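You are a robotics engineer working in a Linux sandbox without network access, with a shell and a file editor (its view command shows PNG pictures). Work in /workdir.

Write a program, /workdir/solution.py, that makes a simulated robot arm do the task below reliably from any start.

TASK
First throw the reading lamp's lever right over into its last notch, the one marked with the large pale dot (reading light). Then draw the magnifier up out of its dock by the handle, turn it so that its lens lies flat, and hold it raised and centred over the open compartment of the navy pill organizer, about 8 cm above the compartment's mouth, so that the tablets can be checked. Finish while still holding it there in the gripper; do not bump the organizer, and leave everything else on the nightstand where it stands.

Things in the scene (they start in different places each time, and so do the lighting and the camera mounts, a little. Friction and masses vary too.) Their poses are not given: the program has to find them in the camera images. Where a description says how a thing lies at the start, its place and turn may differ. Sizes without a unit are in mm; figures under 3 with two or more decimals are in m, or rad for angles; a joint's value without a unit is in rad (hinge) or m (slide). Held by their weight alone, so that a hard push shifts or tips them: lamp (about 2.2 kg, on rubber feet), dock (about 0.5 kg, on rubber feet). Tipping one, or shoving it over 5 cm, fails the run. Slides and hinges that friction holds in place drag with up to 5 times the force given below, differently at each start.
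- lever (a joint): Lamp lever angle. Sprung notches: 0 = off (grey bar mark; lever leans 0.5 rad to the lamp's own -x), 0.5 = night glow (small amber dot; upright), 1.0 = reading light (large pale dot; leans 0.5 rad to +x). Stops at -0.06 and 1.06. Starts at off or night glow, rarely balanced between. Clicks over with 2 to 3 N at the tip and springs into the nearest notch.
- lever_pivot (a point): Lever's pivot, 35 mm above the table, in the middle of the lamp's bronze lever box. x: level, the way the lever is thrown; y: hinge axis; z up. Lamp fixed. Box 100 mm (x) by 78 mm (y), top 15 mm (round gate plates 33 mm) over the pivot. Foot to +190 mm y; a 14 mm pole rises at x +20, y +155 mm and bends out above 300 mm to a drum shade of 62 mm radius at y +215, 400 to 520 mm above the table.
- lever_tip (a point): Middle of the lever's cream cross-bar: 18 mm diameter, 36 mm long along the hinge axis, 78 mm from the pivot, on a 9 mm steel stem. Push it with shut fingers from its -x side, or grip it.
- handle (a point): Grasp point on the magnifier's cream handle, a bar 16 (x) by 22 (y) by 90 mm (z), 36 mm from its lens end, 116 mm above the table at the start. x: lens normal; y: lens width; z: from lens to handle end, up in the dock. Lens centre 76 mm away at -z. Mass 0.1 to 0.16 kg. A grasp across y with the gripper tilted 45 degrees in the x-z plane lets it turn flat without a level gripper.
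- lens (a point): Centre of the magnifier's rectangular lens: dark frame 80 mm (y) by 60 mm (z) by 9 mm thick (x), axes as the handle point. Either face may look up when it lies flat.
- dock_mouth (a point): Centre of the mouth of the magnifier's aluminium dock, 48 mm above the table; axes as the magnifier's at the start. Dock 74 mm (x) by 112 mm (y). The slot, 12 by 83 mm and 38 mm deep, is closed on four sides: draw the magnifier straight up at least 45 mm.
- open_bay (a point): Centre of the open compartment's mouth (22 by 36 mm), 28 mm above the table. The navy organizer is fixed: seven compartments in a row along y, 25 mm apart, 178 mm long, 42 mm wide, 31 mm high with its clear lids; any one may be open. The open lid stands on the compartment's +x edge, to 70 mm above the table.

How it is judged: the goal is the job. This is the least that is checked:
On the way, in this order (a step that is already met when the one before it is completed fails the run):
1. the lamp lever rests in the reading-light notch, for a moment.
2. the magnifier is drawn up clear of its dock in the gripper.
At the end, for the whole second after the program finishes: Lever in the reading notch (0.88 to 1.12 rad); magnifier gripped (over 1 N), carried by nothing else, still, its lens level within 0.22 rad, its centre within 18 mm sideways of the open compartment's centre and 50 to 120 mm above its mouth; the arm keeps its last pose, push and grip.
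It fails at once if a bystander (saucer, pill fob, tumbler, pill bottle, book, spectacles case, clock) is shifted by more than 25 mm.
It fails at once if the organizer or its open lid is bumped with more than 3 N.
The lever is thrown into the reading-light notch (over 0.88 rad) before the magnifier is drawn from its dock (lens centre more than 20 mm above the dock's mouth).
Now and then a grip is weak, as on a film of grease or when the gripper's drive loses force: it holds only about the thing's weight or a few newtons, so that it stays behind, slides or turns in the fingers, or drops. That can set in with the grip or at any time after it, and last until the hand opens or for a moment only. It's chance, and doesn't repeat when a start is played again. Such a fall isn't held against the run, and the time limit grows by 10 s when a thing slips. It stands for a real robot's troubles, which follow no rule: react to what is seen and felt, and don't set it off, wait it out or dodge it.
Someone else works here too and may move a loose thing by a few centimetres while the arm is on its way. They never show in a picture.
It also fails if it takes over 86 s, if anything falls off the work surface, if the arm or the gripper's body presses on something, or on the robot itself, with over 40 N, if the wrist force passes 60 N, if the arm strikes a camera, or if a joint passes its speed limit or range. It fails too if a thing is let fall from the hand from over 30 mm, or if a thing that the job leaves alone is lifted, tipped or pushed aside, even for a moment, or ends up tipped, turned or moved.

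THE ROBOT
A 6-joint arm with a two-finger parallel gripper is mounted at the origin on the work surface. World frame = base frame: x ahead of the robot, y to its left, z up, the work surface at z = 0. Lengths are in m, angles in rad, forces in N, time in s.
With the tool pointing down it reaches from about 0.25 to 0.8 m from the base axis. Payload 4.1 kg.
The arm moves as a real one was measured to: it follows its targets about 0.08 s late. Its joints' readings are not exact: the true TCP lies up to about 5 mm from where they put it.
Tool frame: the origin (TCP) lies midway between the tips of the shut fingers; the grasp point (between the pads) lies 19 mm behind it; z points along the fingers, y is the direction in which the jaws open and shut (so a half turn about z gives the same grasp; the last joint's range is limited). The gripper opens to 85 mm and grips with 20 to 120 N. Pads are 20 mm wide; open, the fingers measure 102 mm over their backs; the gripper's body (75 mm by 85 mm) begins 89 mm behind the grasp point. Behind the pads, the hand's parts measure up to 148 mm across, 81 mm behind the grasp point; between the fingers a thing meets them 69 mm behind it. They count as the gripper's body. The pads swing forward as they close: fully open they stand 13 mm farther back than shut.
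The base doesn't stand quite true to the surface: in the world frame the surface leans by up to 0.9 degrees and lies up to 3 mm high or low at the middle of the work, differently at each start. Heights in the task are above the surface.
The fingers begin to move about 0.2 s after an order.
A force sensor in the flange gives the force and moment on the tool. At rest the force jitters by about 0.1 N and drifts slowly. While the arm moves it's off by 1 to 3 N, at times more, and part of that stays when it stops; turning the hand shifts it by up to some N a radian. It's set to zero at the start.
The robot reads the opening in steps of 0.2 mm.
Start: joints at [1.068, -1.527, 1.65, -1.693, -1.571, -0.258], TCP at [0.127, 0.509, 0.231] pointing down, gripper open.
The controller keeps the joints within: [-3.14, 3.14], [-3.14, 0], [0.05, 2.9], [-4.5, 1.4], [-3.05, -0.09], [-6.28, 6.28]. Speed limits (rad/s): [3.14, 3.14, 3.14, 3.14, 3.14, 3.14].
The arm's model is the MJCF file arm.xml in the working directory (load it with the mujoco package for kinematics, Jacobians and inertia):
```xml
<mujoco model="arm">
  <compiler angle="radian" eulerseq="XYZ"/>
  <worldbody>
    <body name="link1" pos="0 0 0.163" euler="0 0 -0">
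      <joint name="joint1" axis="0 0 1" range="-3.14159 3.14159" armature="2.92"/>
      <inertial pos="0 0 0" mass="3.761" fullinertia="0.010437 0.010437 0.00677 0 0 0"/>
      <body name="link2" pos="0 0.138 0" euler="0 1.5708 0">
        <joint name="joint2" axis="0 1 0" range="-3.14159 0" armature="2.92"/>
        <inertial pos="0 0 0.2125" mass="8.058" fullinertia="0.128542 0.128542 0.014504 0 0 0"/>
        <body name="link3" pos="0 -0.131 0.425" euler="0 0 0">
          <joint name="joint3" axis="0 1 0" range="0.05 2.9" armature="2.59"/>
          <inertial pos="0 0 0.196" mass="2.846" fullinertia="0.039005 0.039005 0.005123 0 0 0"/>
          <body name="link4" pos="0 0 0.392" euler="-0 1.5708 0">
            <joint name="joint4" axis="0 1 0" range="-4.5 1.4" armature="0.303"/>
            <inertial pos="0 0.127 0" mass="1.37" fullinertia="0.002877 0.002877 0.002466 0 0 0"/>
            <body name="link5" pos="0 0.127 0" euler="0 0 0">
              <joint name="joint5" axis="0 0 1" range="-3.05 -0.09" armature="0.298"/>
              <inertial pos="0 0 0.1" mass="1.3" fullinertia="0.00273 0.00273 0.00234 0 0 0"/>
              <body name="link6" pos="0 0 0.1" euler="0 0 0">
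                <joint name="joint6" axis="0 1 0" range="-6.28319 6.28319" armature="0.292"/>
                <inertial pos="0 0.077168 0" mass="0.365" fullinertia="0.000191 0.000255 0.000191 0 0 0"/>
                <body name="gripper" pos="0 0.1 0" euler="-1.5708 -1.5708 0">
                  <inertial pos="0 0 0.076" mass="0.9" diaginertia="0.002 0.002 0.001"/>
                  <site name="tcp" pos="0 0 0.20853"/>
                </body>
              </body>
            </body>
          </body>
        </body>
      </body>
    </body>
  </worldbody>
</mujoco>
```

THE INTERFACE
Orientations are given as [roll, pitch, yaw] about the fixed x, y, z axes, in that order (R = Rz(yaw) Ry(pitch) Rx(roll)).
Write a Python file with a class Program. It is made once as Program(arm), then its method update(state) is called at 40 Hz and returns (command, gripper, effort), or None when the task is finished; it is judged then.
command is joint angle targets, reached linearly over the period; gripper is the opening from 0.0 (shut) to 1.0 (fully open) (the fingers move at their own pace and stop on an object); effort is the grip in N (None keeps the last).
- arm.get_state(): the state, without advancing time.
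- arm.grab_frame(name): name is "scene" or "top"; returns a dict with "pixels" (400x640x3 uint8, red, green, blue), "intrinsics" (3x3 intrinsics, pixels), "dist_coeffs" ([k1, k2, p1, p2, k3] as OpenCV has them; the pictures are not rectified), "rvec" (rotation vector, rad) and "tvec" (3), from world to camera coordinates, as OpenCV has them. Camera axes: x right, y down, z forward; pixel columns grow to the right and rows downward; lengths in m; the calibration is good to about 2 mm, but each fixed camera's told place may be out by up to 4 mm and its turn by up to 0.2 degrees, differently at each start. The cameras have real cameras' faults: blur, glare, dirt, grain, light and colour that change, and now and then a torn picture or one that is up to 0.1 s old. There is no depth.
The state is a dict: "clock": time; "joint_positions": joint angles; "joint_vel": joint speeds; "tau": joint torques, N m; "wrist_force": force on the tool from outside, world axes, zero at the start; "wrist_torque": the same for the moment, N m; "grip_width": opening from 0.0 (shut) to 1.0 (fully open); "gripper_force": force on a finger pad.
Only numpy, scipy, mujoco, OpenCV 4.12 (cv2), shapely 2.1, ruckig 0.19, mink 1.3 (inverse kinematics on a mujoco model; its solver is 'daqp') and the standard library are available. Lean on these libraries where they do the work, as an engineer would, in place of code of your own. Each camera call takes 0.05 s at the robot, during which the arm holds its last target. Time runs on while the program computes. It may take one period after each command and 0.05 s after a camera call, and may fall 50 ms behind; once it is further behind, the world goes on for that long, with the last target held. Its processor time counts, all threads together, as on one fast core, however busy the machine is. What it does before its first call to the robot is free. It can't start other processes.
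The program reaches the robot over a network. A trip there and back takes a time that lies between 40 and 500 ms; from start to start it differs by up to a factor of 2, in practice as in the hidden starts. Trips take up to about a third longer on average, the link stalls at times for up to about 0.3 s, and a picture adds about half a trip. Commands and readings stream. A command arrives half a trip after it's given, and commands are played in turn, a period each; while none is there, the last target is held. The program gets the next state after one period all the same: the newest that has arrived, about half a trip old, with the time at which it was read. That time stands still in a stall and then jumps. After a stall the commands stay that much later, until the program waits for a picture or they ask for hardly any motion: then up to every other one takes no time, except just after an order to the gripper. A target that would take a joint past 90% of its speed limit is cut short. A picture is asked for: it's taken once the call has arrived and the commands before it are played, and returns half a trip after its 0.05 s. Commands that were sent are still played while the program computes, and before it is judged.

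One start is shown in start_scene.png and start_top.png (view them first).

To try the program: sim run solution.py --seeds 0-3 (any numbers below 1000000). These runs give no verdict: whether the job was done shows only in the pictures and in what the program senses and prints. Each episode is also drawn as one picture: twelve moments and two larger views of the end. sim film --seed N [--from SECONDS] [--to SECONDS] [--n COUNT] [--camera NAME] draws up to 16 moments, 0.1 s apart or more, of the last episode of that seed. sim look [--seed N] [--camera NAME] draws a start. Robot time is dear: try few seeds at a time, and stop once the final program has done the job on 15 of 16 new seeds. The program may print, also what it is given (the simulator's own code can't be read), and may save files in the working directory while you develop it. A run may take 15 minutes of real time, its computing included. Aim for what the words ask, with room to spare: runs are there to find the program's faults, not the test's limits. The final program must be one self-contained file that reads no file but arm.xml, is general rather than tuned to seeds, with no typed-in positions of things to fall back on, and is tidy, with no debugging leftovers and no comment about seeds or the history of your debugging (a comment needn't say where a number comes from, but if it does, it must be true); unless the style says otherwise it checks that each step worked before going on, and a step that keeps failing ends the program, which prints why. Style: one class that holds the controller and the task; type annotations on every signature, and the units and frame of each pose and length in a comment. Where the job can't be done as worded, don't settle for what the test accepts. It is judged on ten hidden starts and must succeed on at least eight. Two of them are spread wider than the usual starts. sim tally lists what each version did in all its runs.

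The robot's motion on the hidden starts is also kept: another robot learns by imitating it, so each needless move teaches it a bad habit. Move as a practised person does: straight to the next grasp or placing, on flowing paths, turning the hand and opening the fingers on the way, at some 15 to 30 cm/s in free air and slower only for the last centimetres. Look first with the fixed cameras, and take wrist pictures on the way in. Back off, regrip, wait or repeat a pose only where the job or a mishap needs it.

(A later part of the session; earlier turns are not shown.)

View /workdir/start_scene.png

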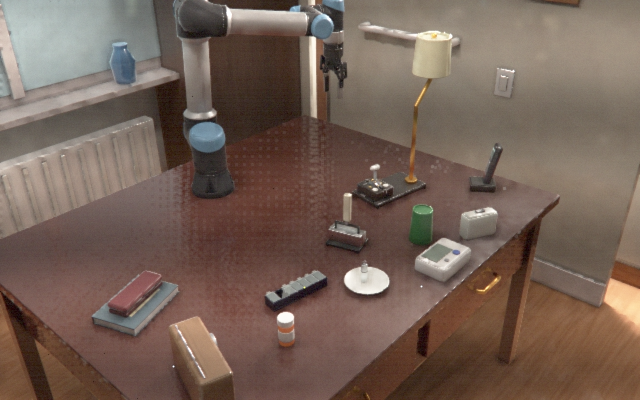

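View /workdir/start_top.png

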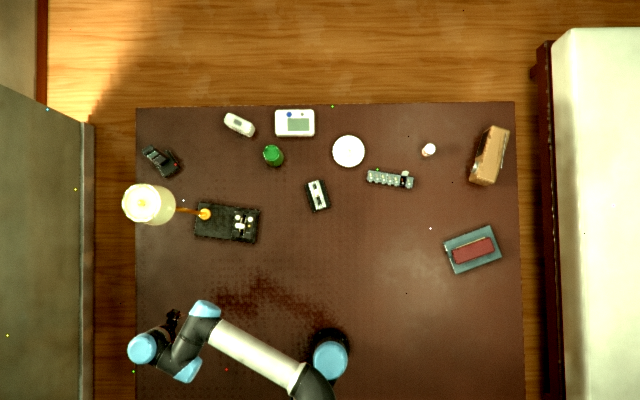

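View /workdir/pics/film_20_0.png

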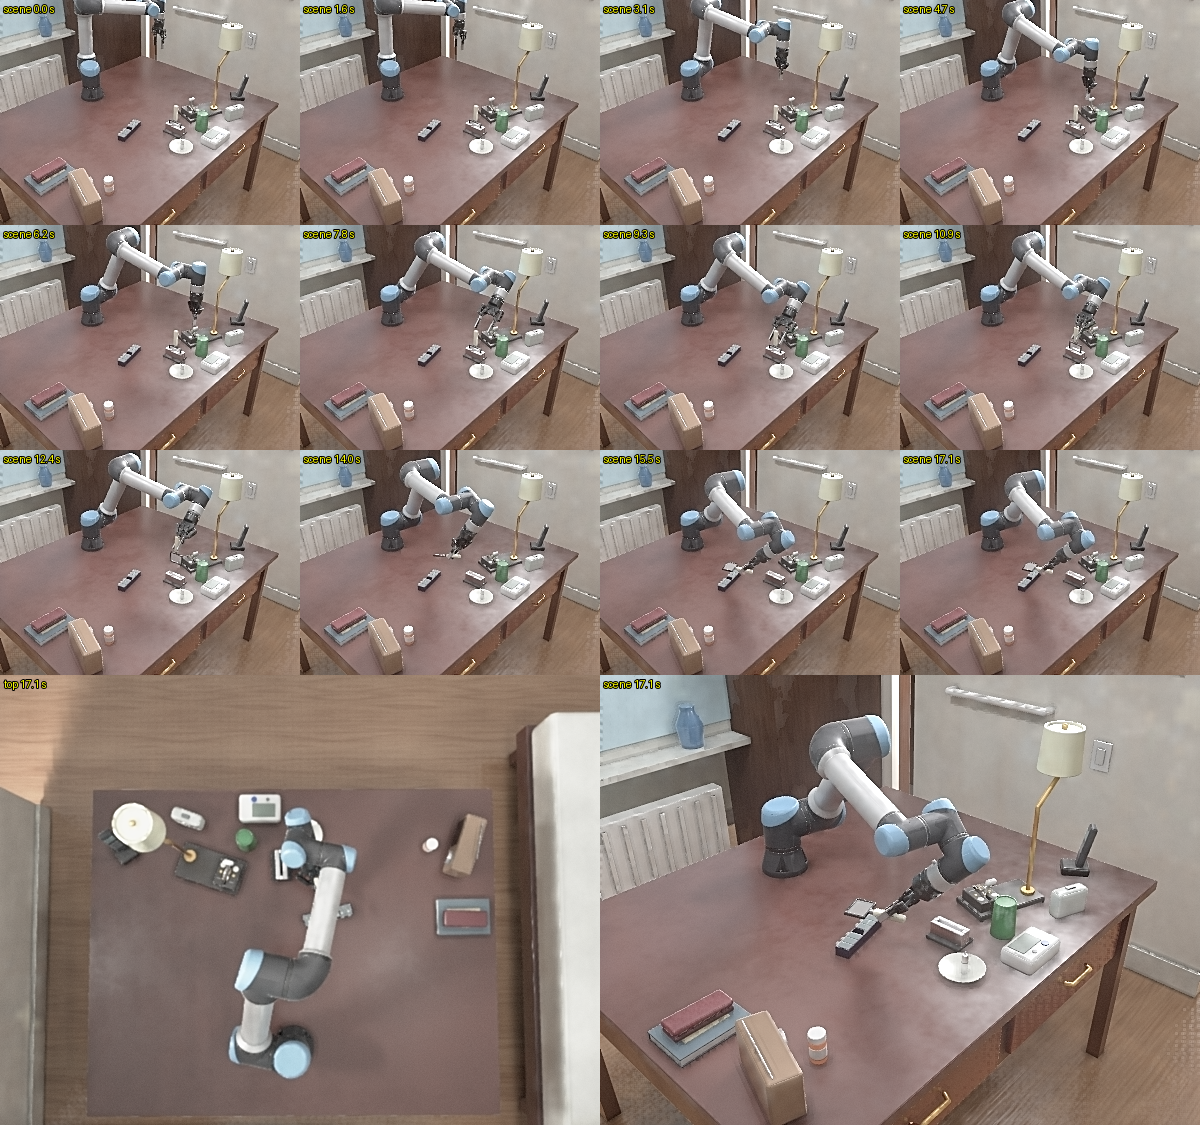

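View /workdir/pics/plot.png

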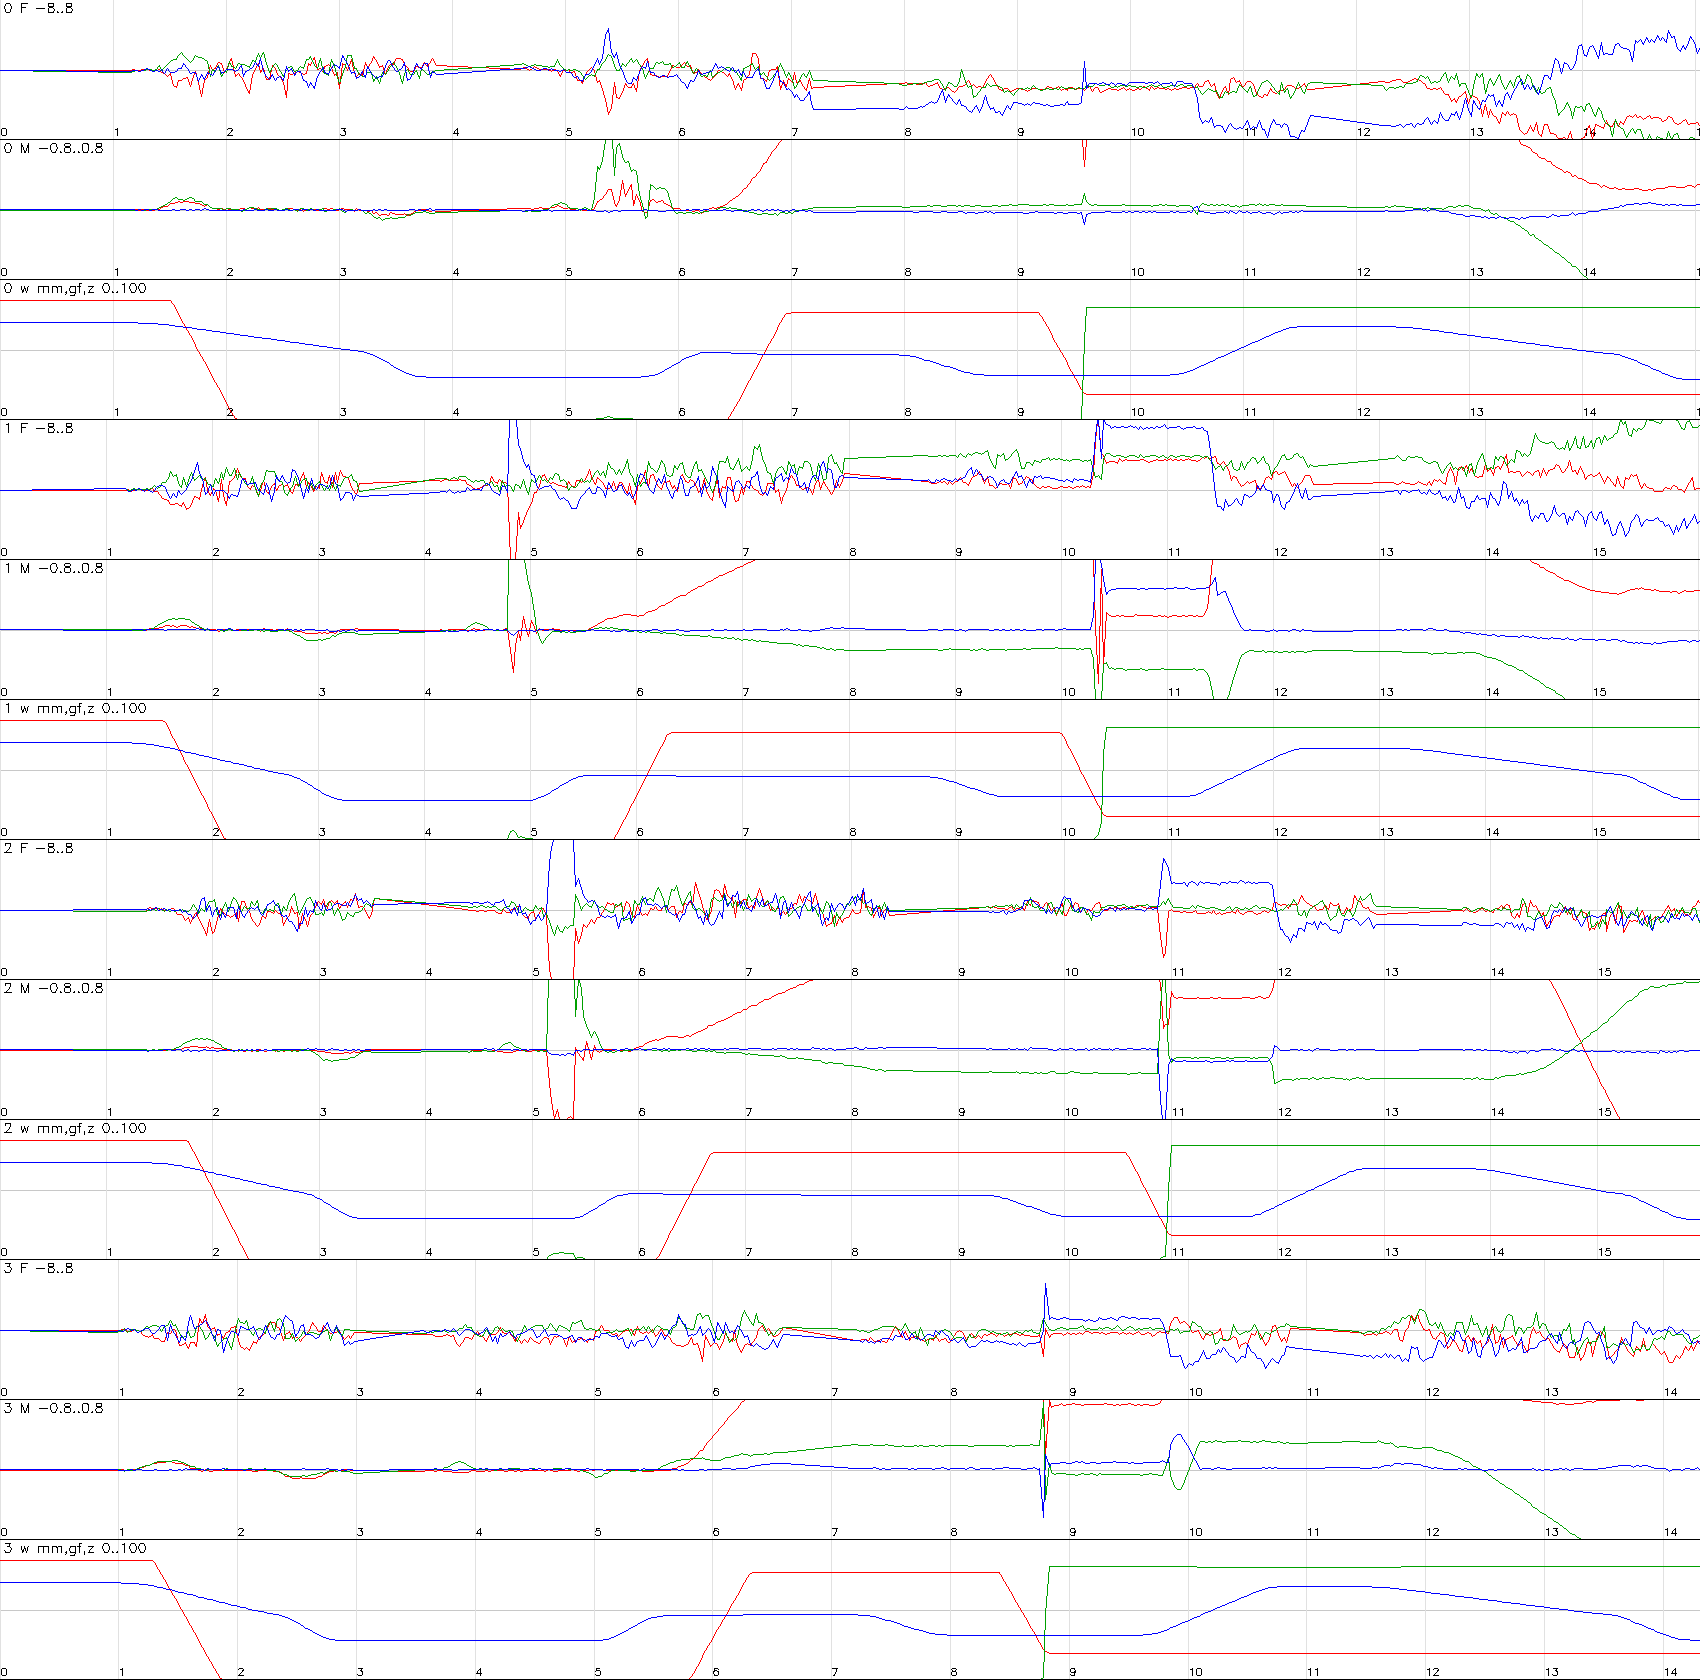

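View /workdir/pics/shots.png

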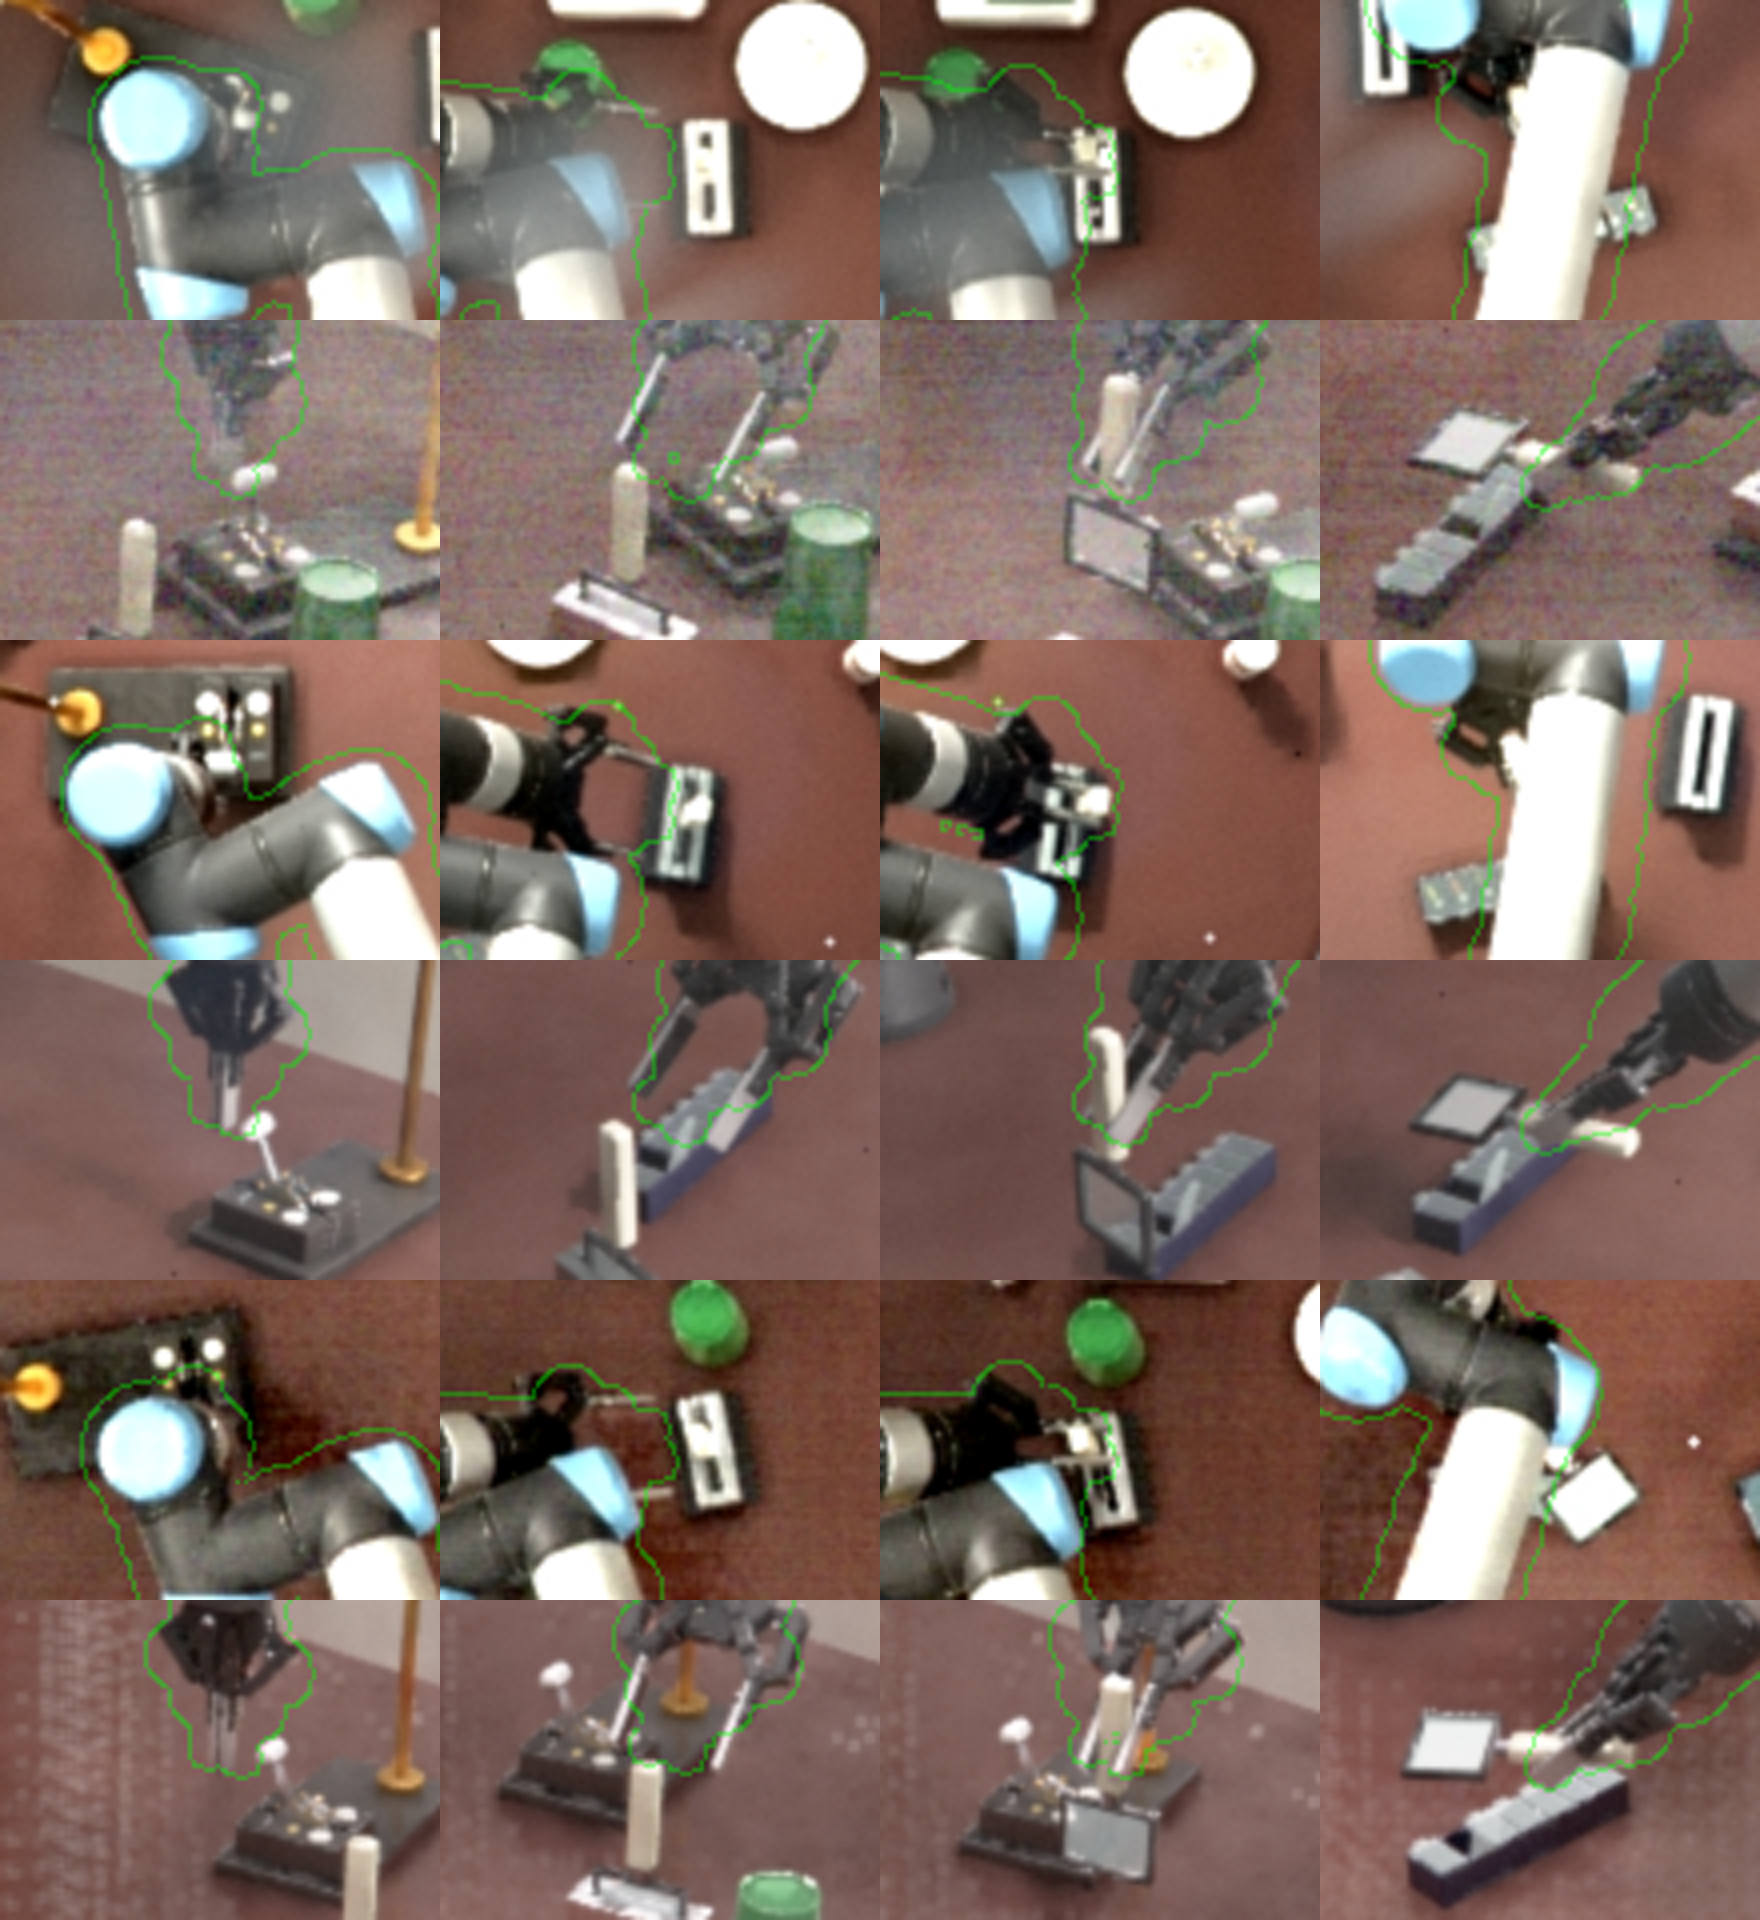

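```bash
cd /workdir/dev; cat > tq.py <<'E'
from common import *
import mujoco, mink, sys
m=mujoco.MjModel.from_xml_path('../arm.xml'); c=mink.Configuration(m)
def fk(q): c.update(q); return c.get_transform_frame_to_world('tcp','site').as_matrix()
g=np.array([0,0,-9.81]); sk=lambda v: np.cross(np.eye(3),v)
out=[]
for s in sys.argv[1:]:
    d=pickle.load(open(f'/workdir/data/r{s}.pkl','rb')); L=d['log']
    t=np.array([l['clock'] for l in L]); T=np.array([fk(l['joint_positions']) for l in L]); M=np.array([l['wrist_torque'] for l in L]); gf=np.array([l['gripper_force'] for l in L]); w=np.array([l['grip_width'] for l in L])
    G=np.array([np.cross(x[:3,:3].T,g).T for x in T]); 
    i=np.nonzero((w>.8)&(t>5))[0][-25:]
    A=np.cross(T[:,:3,2],g)-np.cross(T[0,:3,2],g); k=(A[i]*M[i]).sum()/(A[i]**2).sum(); R=M-k*A
    j=np.nonzero((gf>30)&(T[:,2,3]>.17))[0][0]; jj=np.arange(j,len(L))
    Rr=M-k*A
    X=np.linalg.lstsq(G[jj].reshape(-1,3),Rr[jj].ravel(),rcond=None)[0]
    print(s,'k',k,'empty res',R[i].mean(0),'mc',X,'rms',(Rr[jj]-G[jj]@X).std(0),'end',(Rr[jj]-G[jj]@X)[-1])
    im=np.full((250,1700,3),255,np.uint8); cv2.line(im,(0,125),(1700,125),(200,200,200)); R[jj]-=G[jj]@X
    for a,col in enumerate(((255,0,0),(0,160,0),(0,0,255))): cv2.polylines(im,[np.c_[t/t[-1]*1700,125-R[:,a]/.1*125].astype(np.int32)],False,col)
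    out.append(im)
save('plot',np.vstack(out))
E
python tq.py 0 1 2 3
cat > lm.py <<'E'
from common import *
from p_head import *
S=[.002,.002,.002,.03]; SG=[.05,.05,.003,1]; Z=np.zeros((2,2))
res=pickle.load(open('coarse.pkl','rb')); rows=[]
for s in (0,1,4,10,12,14):
    d=load(s); V=[make_view(d[n]) for n in ('top','scene')]
    c=res[s,'lamp'][0]; p,f=fit(V,lambda p:placed(LAMP,standing(p)),np.r_[c[1:3],0,c[3]],S,SG,Z,1.2,8)
    p=np.r_[p,.5*(s in (0,4))]; p,f=fit(V,lamp_shape,p,S+[.04],SG+[1],f,1.2,8); print(s,p,f.ravel()); row=[]
    for v,sf in zip(V,f):
        P=outlines(v,lamp_shape(p),sf); a,b=window_round(v,P); a=(a+b)//2-(44,30); K=10
        im=cv2.resize(v['image'][a[1]:a[1]+60,a[0]:a[0]+88],None,fx=K,fy=K,interpolation=cv2.INTER_CUBIC)
        for n,q in P: cv2.polylines(im,[cv2.convexHull(((q-a+.5)*K).astype(np.int32))],True,(0,255,255))
        row.append(im[70:])
    rows.append(np.hstack(row))
save('z',np.vstack(rows[:4]))
E
python lm.py
```

View /workdir/pics/plot.png

View /workdir/pics/z.png

```text
0 k 0.17641804970085392 empty res [-0.0004  0.0117 -0.0292] mc [-0.015   0.0087  0.0279] rms [0.076  0.0497 0.0537] end [-0.0808 -0.0443  0.0619]
1 k 0.18024103592139784 empty res [-0.0033 -0.0211  0.001 ] mc [0.0026 0.0015 0.0359] rms [0.0275 0.0228 0.0537] end [-0.052  -0.0433 -0.1256]
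2 k 0.16956431696873855 empty res [-0.002  -0.0089  0.0086] mc [ 0.0027 -0.001   0.05  ] rms [0.0144 0.0162 0.0118] end [-0.0387  0.0263 -0.0037]
3 k 0.1714809767499932 empty res [-0.0037  0.0163  0.0162] mc [0.0005 0.0012 0.0333] rms [0.0415 0.0221 0.0202] end [ 0.0711 -0.0801  0.003 ]
0 [ 0.6293  0.2422  0.0064 -0.3249  0.4242] [ 1.0281 -0.6515 -1.3709 -2.0747]
1 [ 0.5579  0.3999 -0.0011 -0.0062  0.0317] [ 0.8936  0.0215 -1.1924  1.575 ]
4 [ 0.4598  0.3088  0.004  -0.0036  0.4409] [ 0.8648  0.0491 -0.7269 -0.8337]
10 [ 0.5064  0.286   0.0052 -0.196   0.0095] [ 0.2242 -0.459   1.5718  0.6827]
12 [ 0.3661  0.3268 -0.0032 -0.1601  0.0099] [ 0.5296 -2.1049  0.7569  2.9683]
14 [ 0.5553  0.3424  0.0041  0.1016 -0.0005] [ 1.2486 -1.6209  1.0847  1.8178]
```

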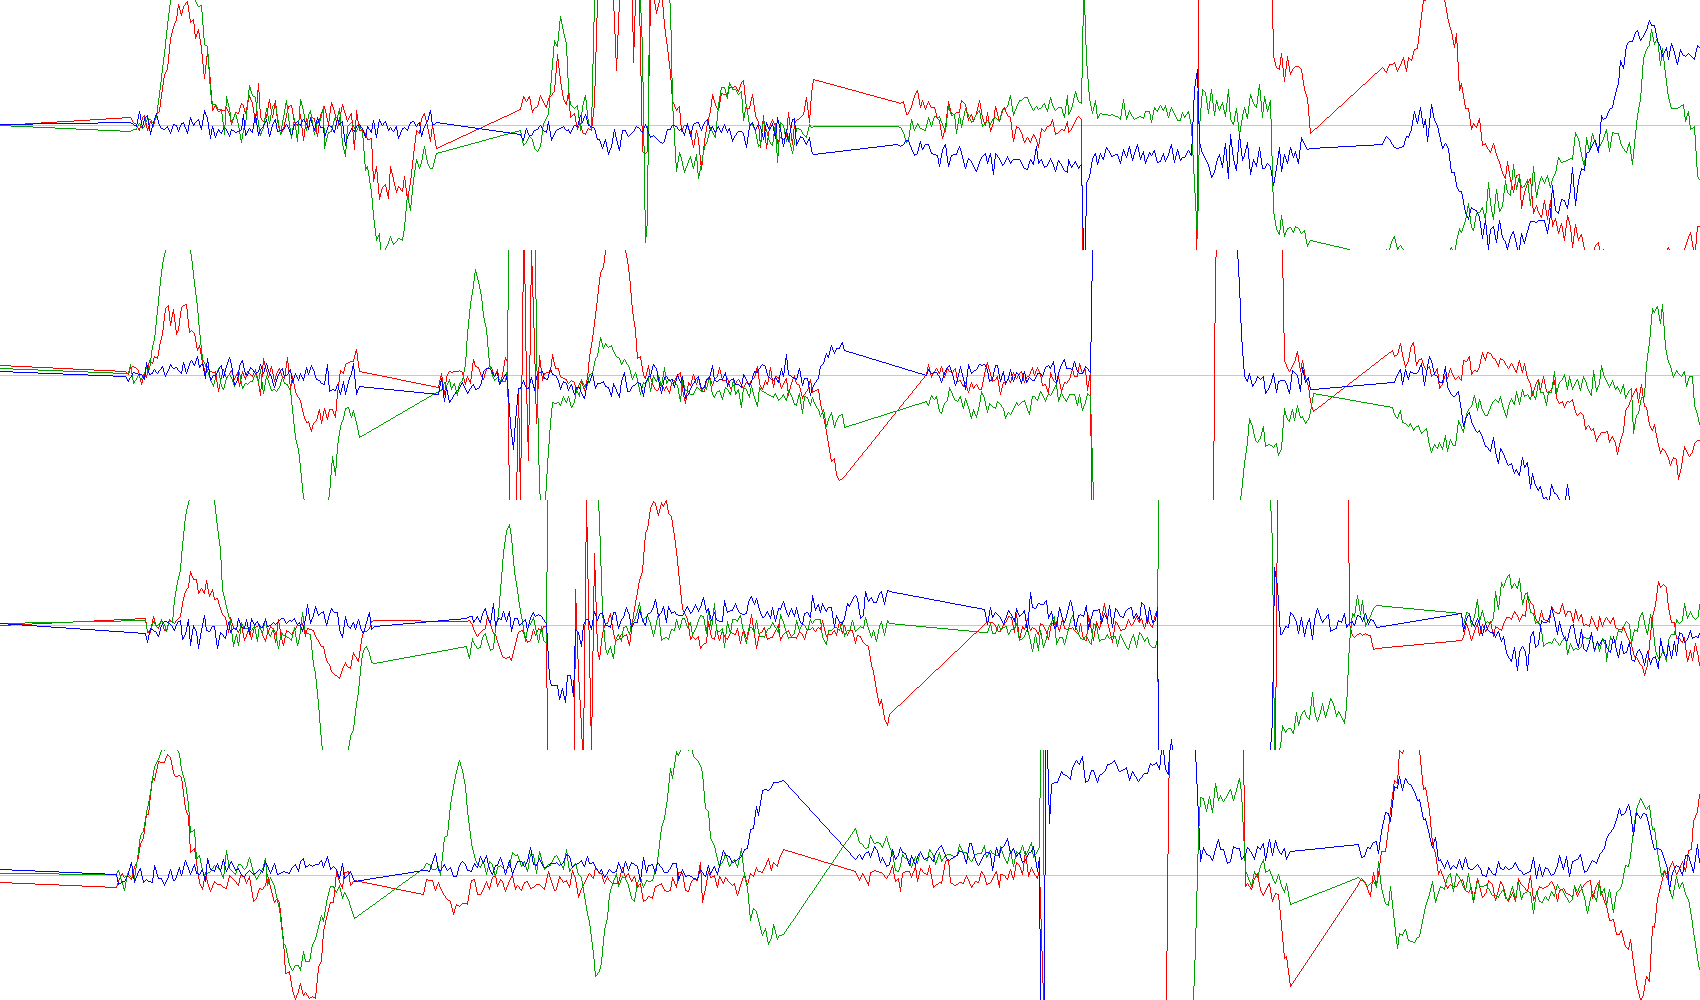

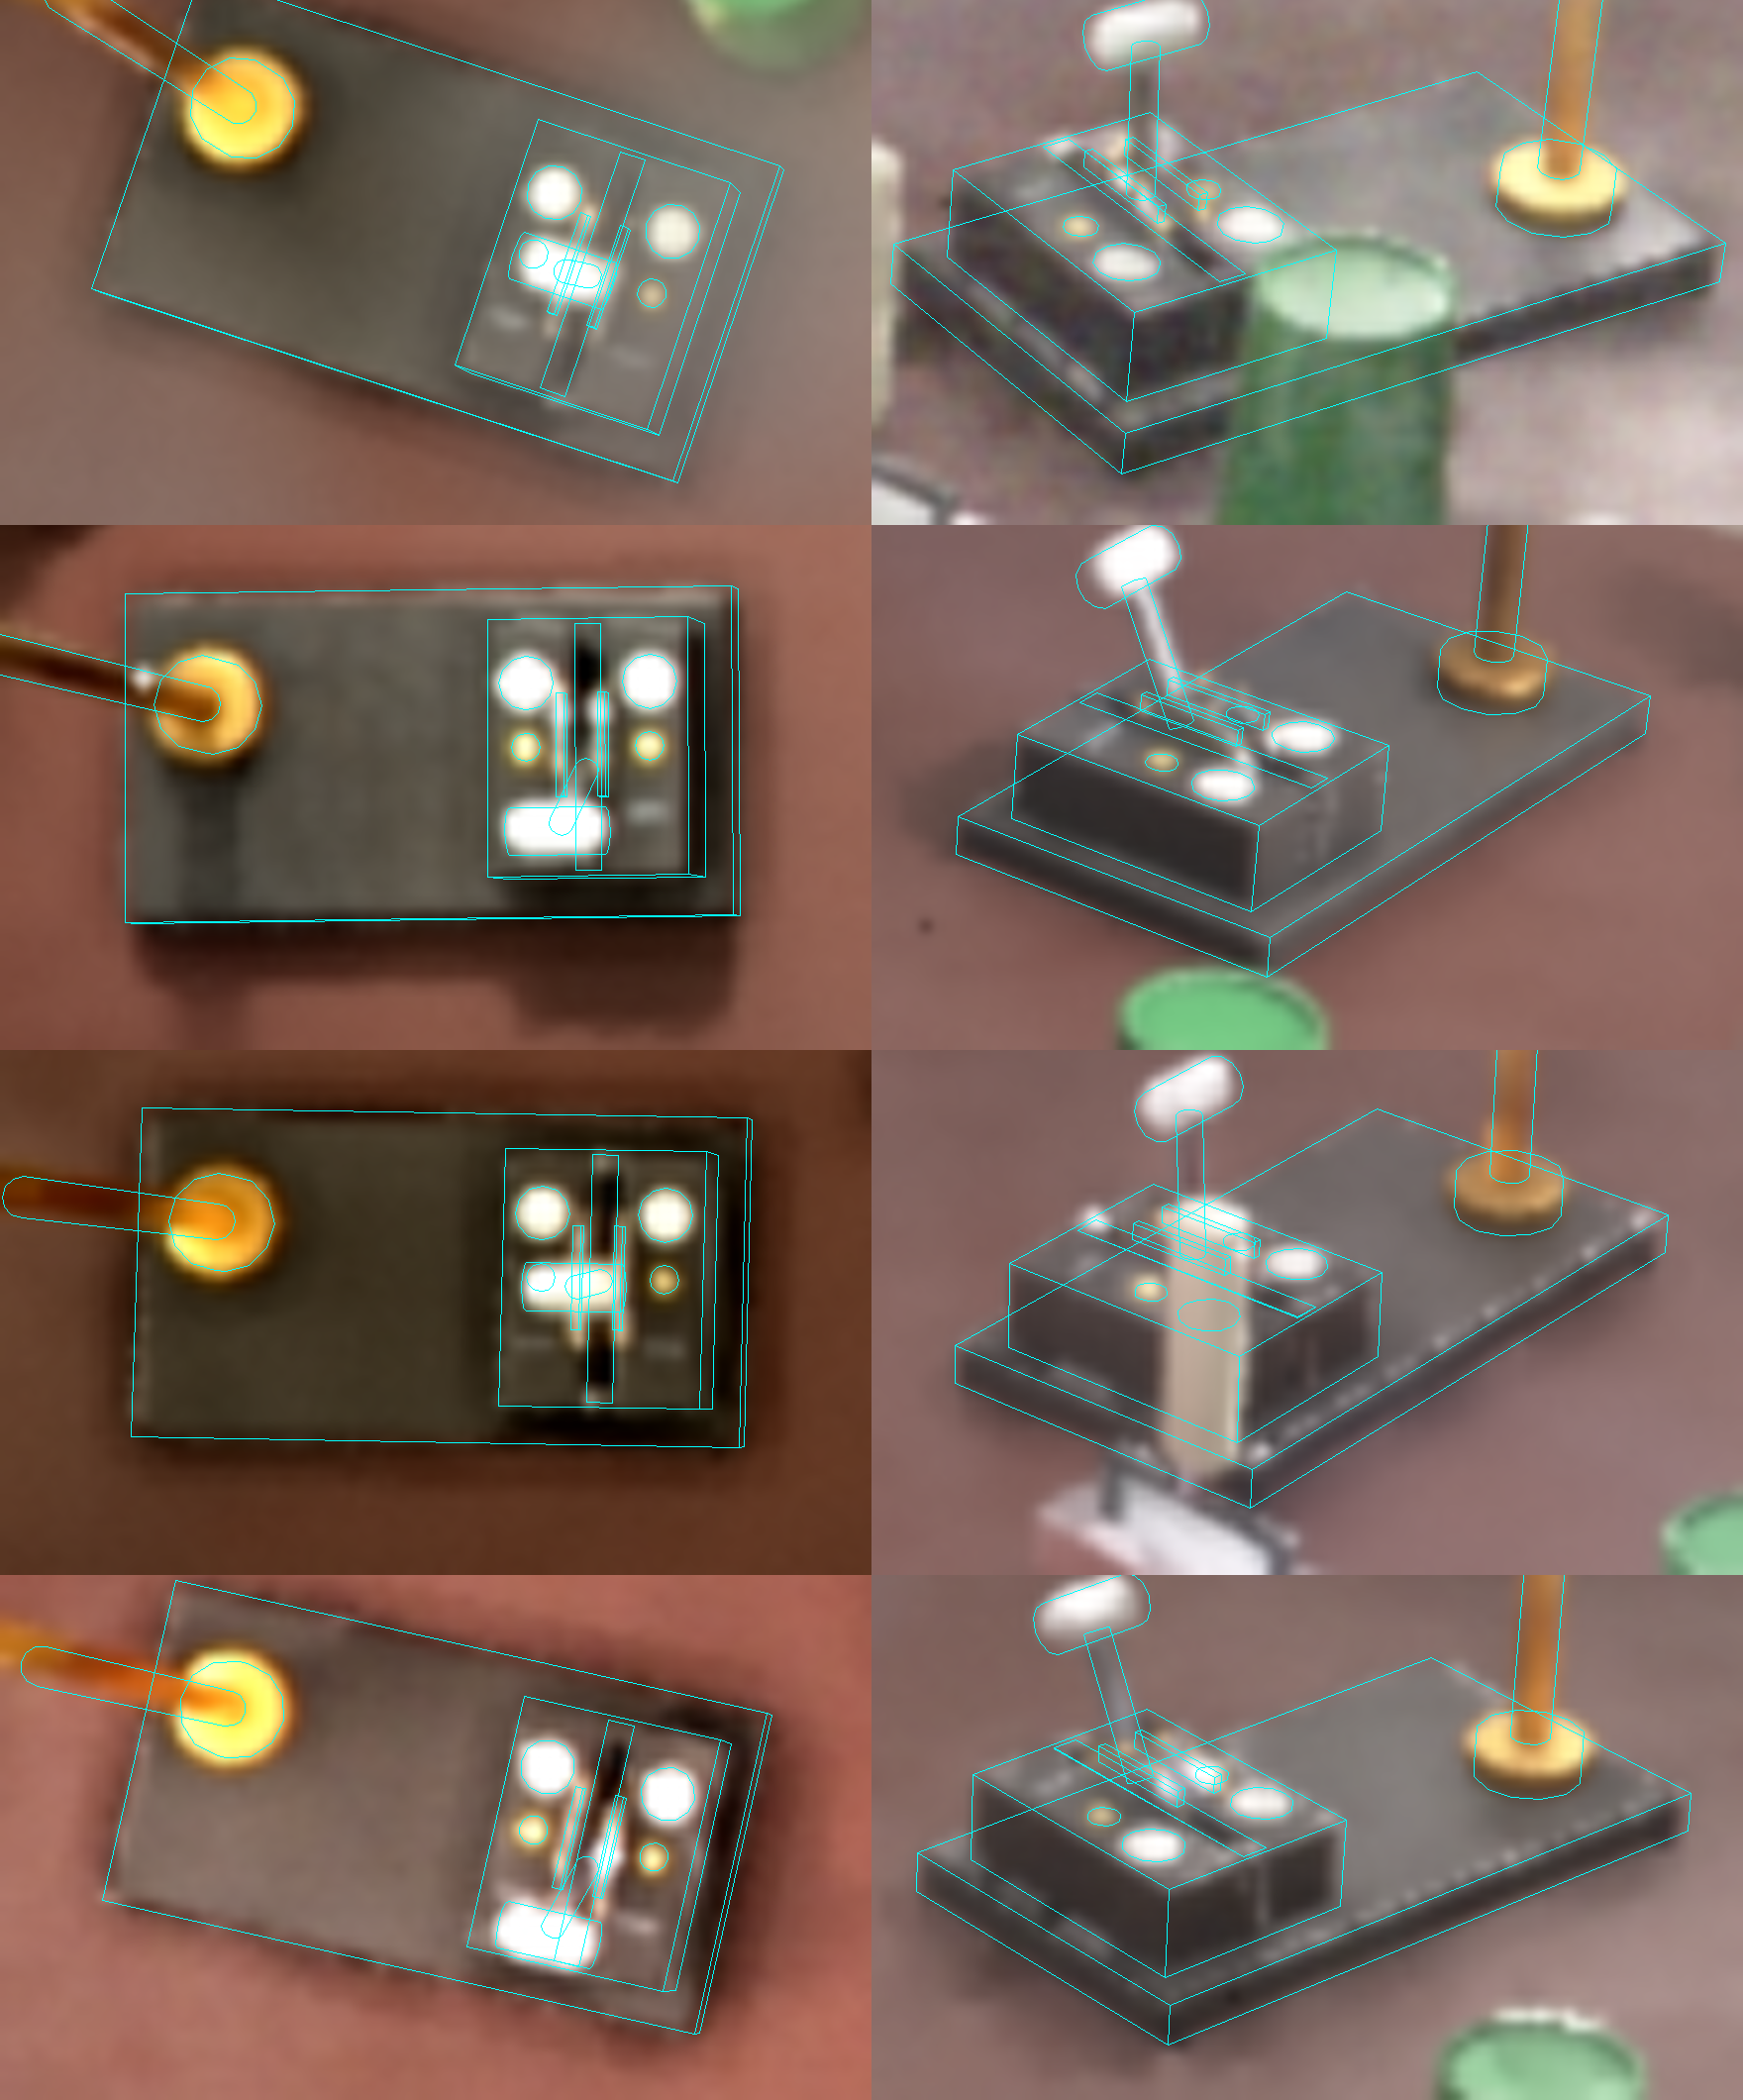

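```bash
cd /workdir/dev; cat > torn.py <<'E'
from common import *
R=[]
for s in range(16):
    d=load(s)
    for n in d:
        I=[cv2.GaussianBlur(np.asarray(f['pixels'],np.float32).mean(2),(0,0),1) for f in d[n]]; I=[i-cv2.GaussianBlur(i,(0,0),4) for i in I]; m=np.median(I,0)
        for k,i in enumerate(I):
            e=np.sqrt(((i-m)**2).mean(1)); R.append((np.sort(e)[-20:].mean(),e.mean(),s,n,k))
R.sort(reverse=True)
for r in R[:8]: print(r)
save('z',np.vstack([np.hstack([load(s)[n][k]['pixels'],load(s)[n][(k+1)%4]['pixels']]) for _,_,s,n,k in R[:3]]))
E
python torn.py
```

View /workdir/pics/z.png

```text
(np.float32(7.9292274), np.float32(4.0523834), 9, 'top', 2)
(np.float32(7.6509376), np.float32(4.1283255), 9, 'top', 3)
(np.float32(7.4411774), np.float32(4.0337663), 9, 'top', 1)
(np.float32(7.0696487), np.float32(3.7808802), 2, 'top', 2)
(np.float32(6.5877304), np.float32(3.3905659), 2, 'top', 0)
(np.float32(6.492813), np.float32(3.8263888), 9, 'top', 0)
(np.float32(6.199766), np.float32(3.342505), 2, 'top', 3)
(np.float32(6.193203), np.float32(3.1686769), 5, 'top', 1)
```

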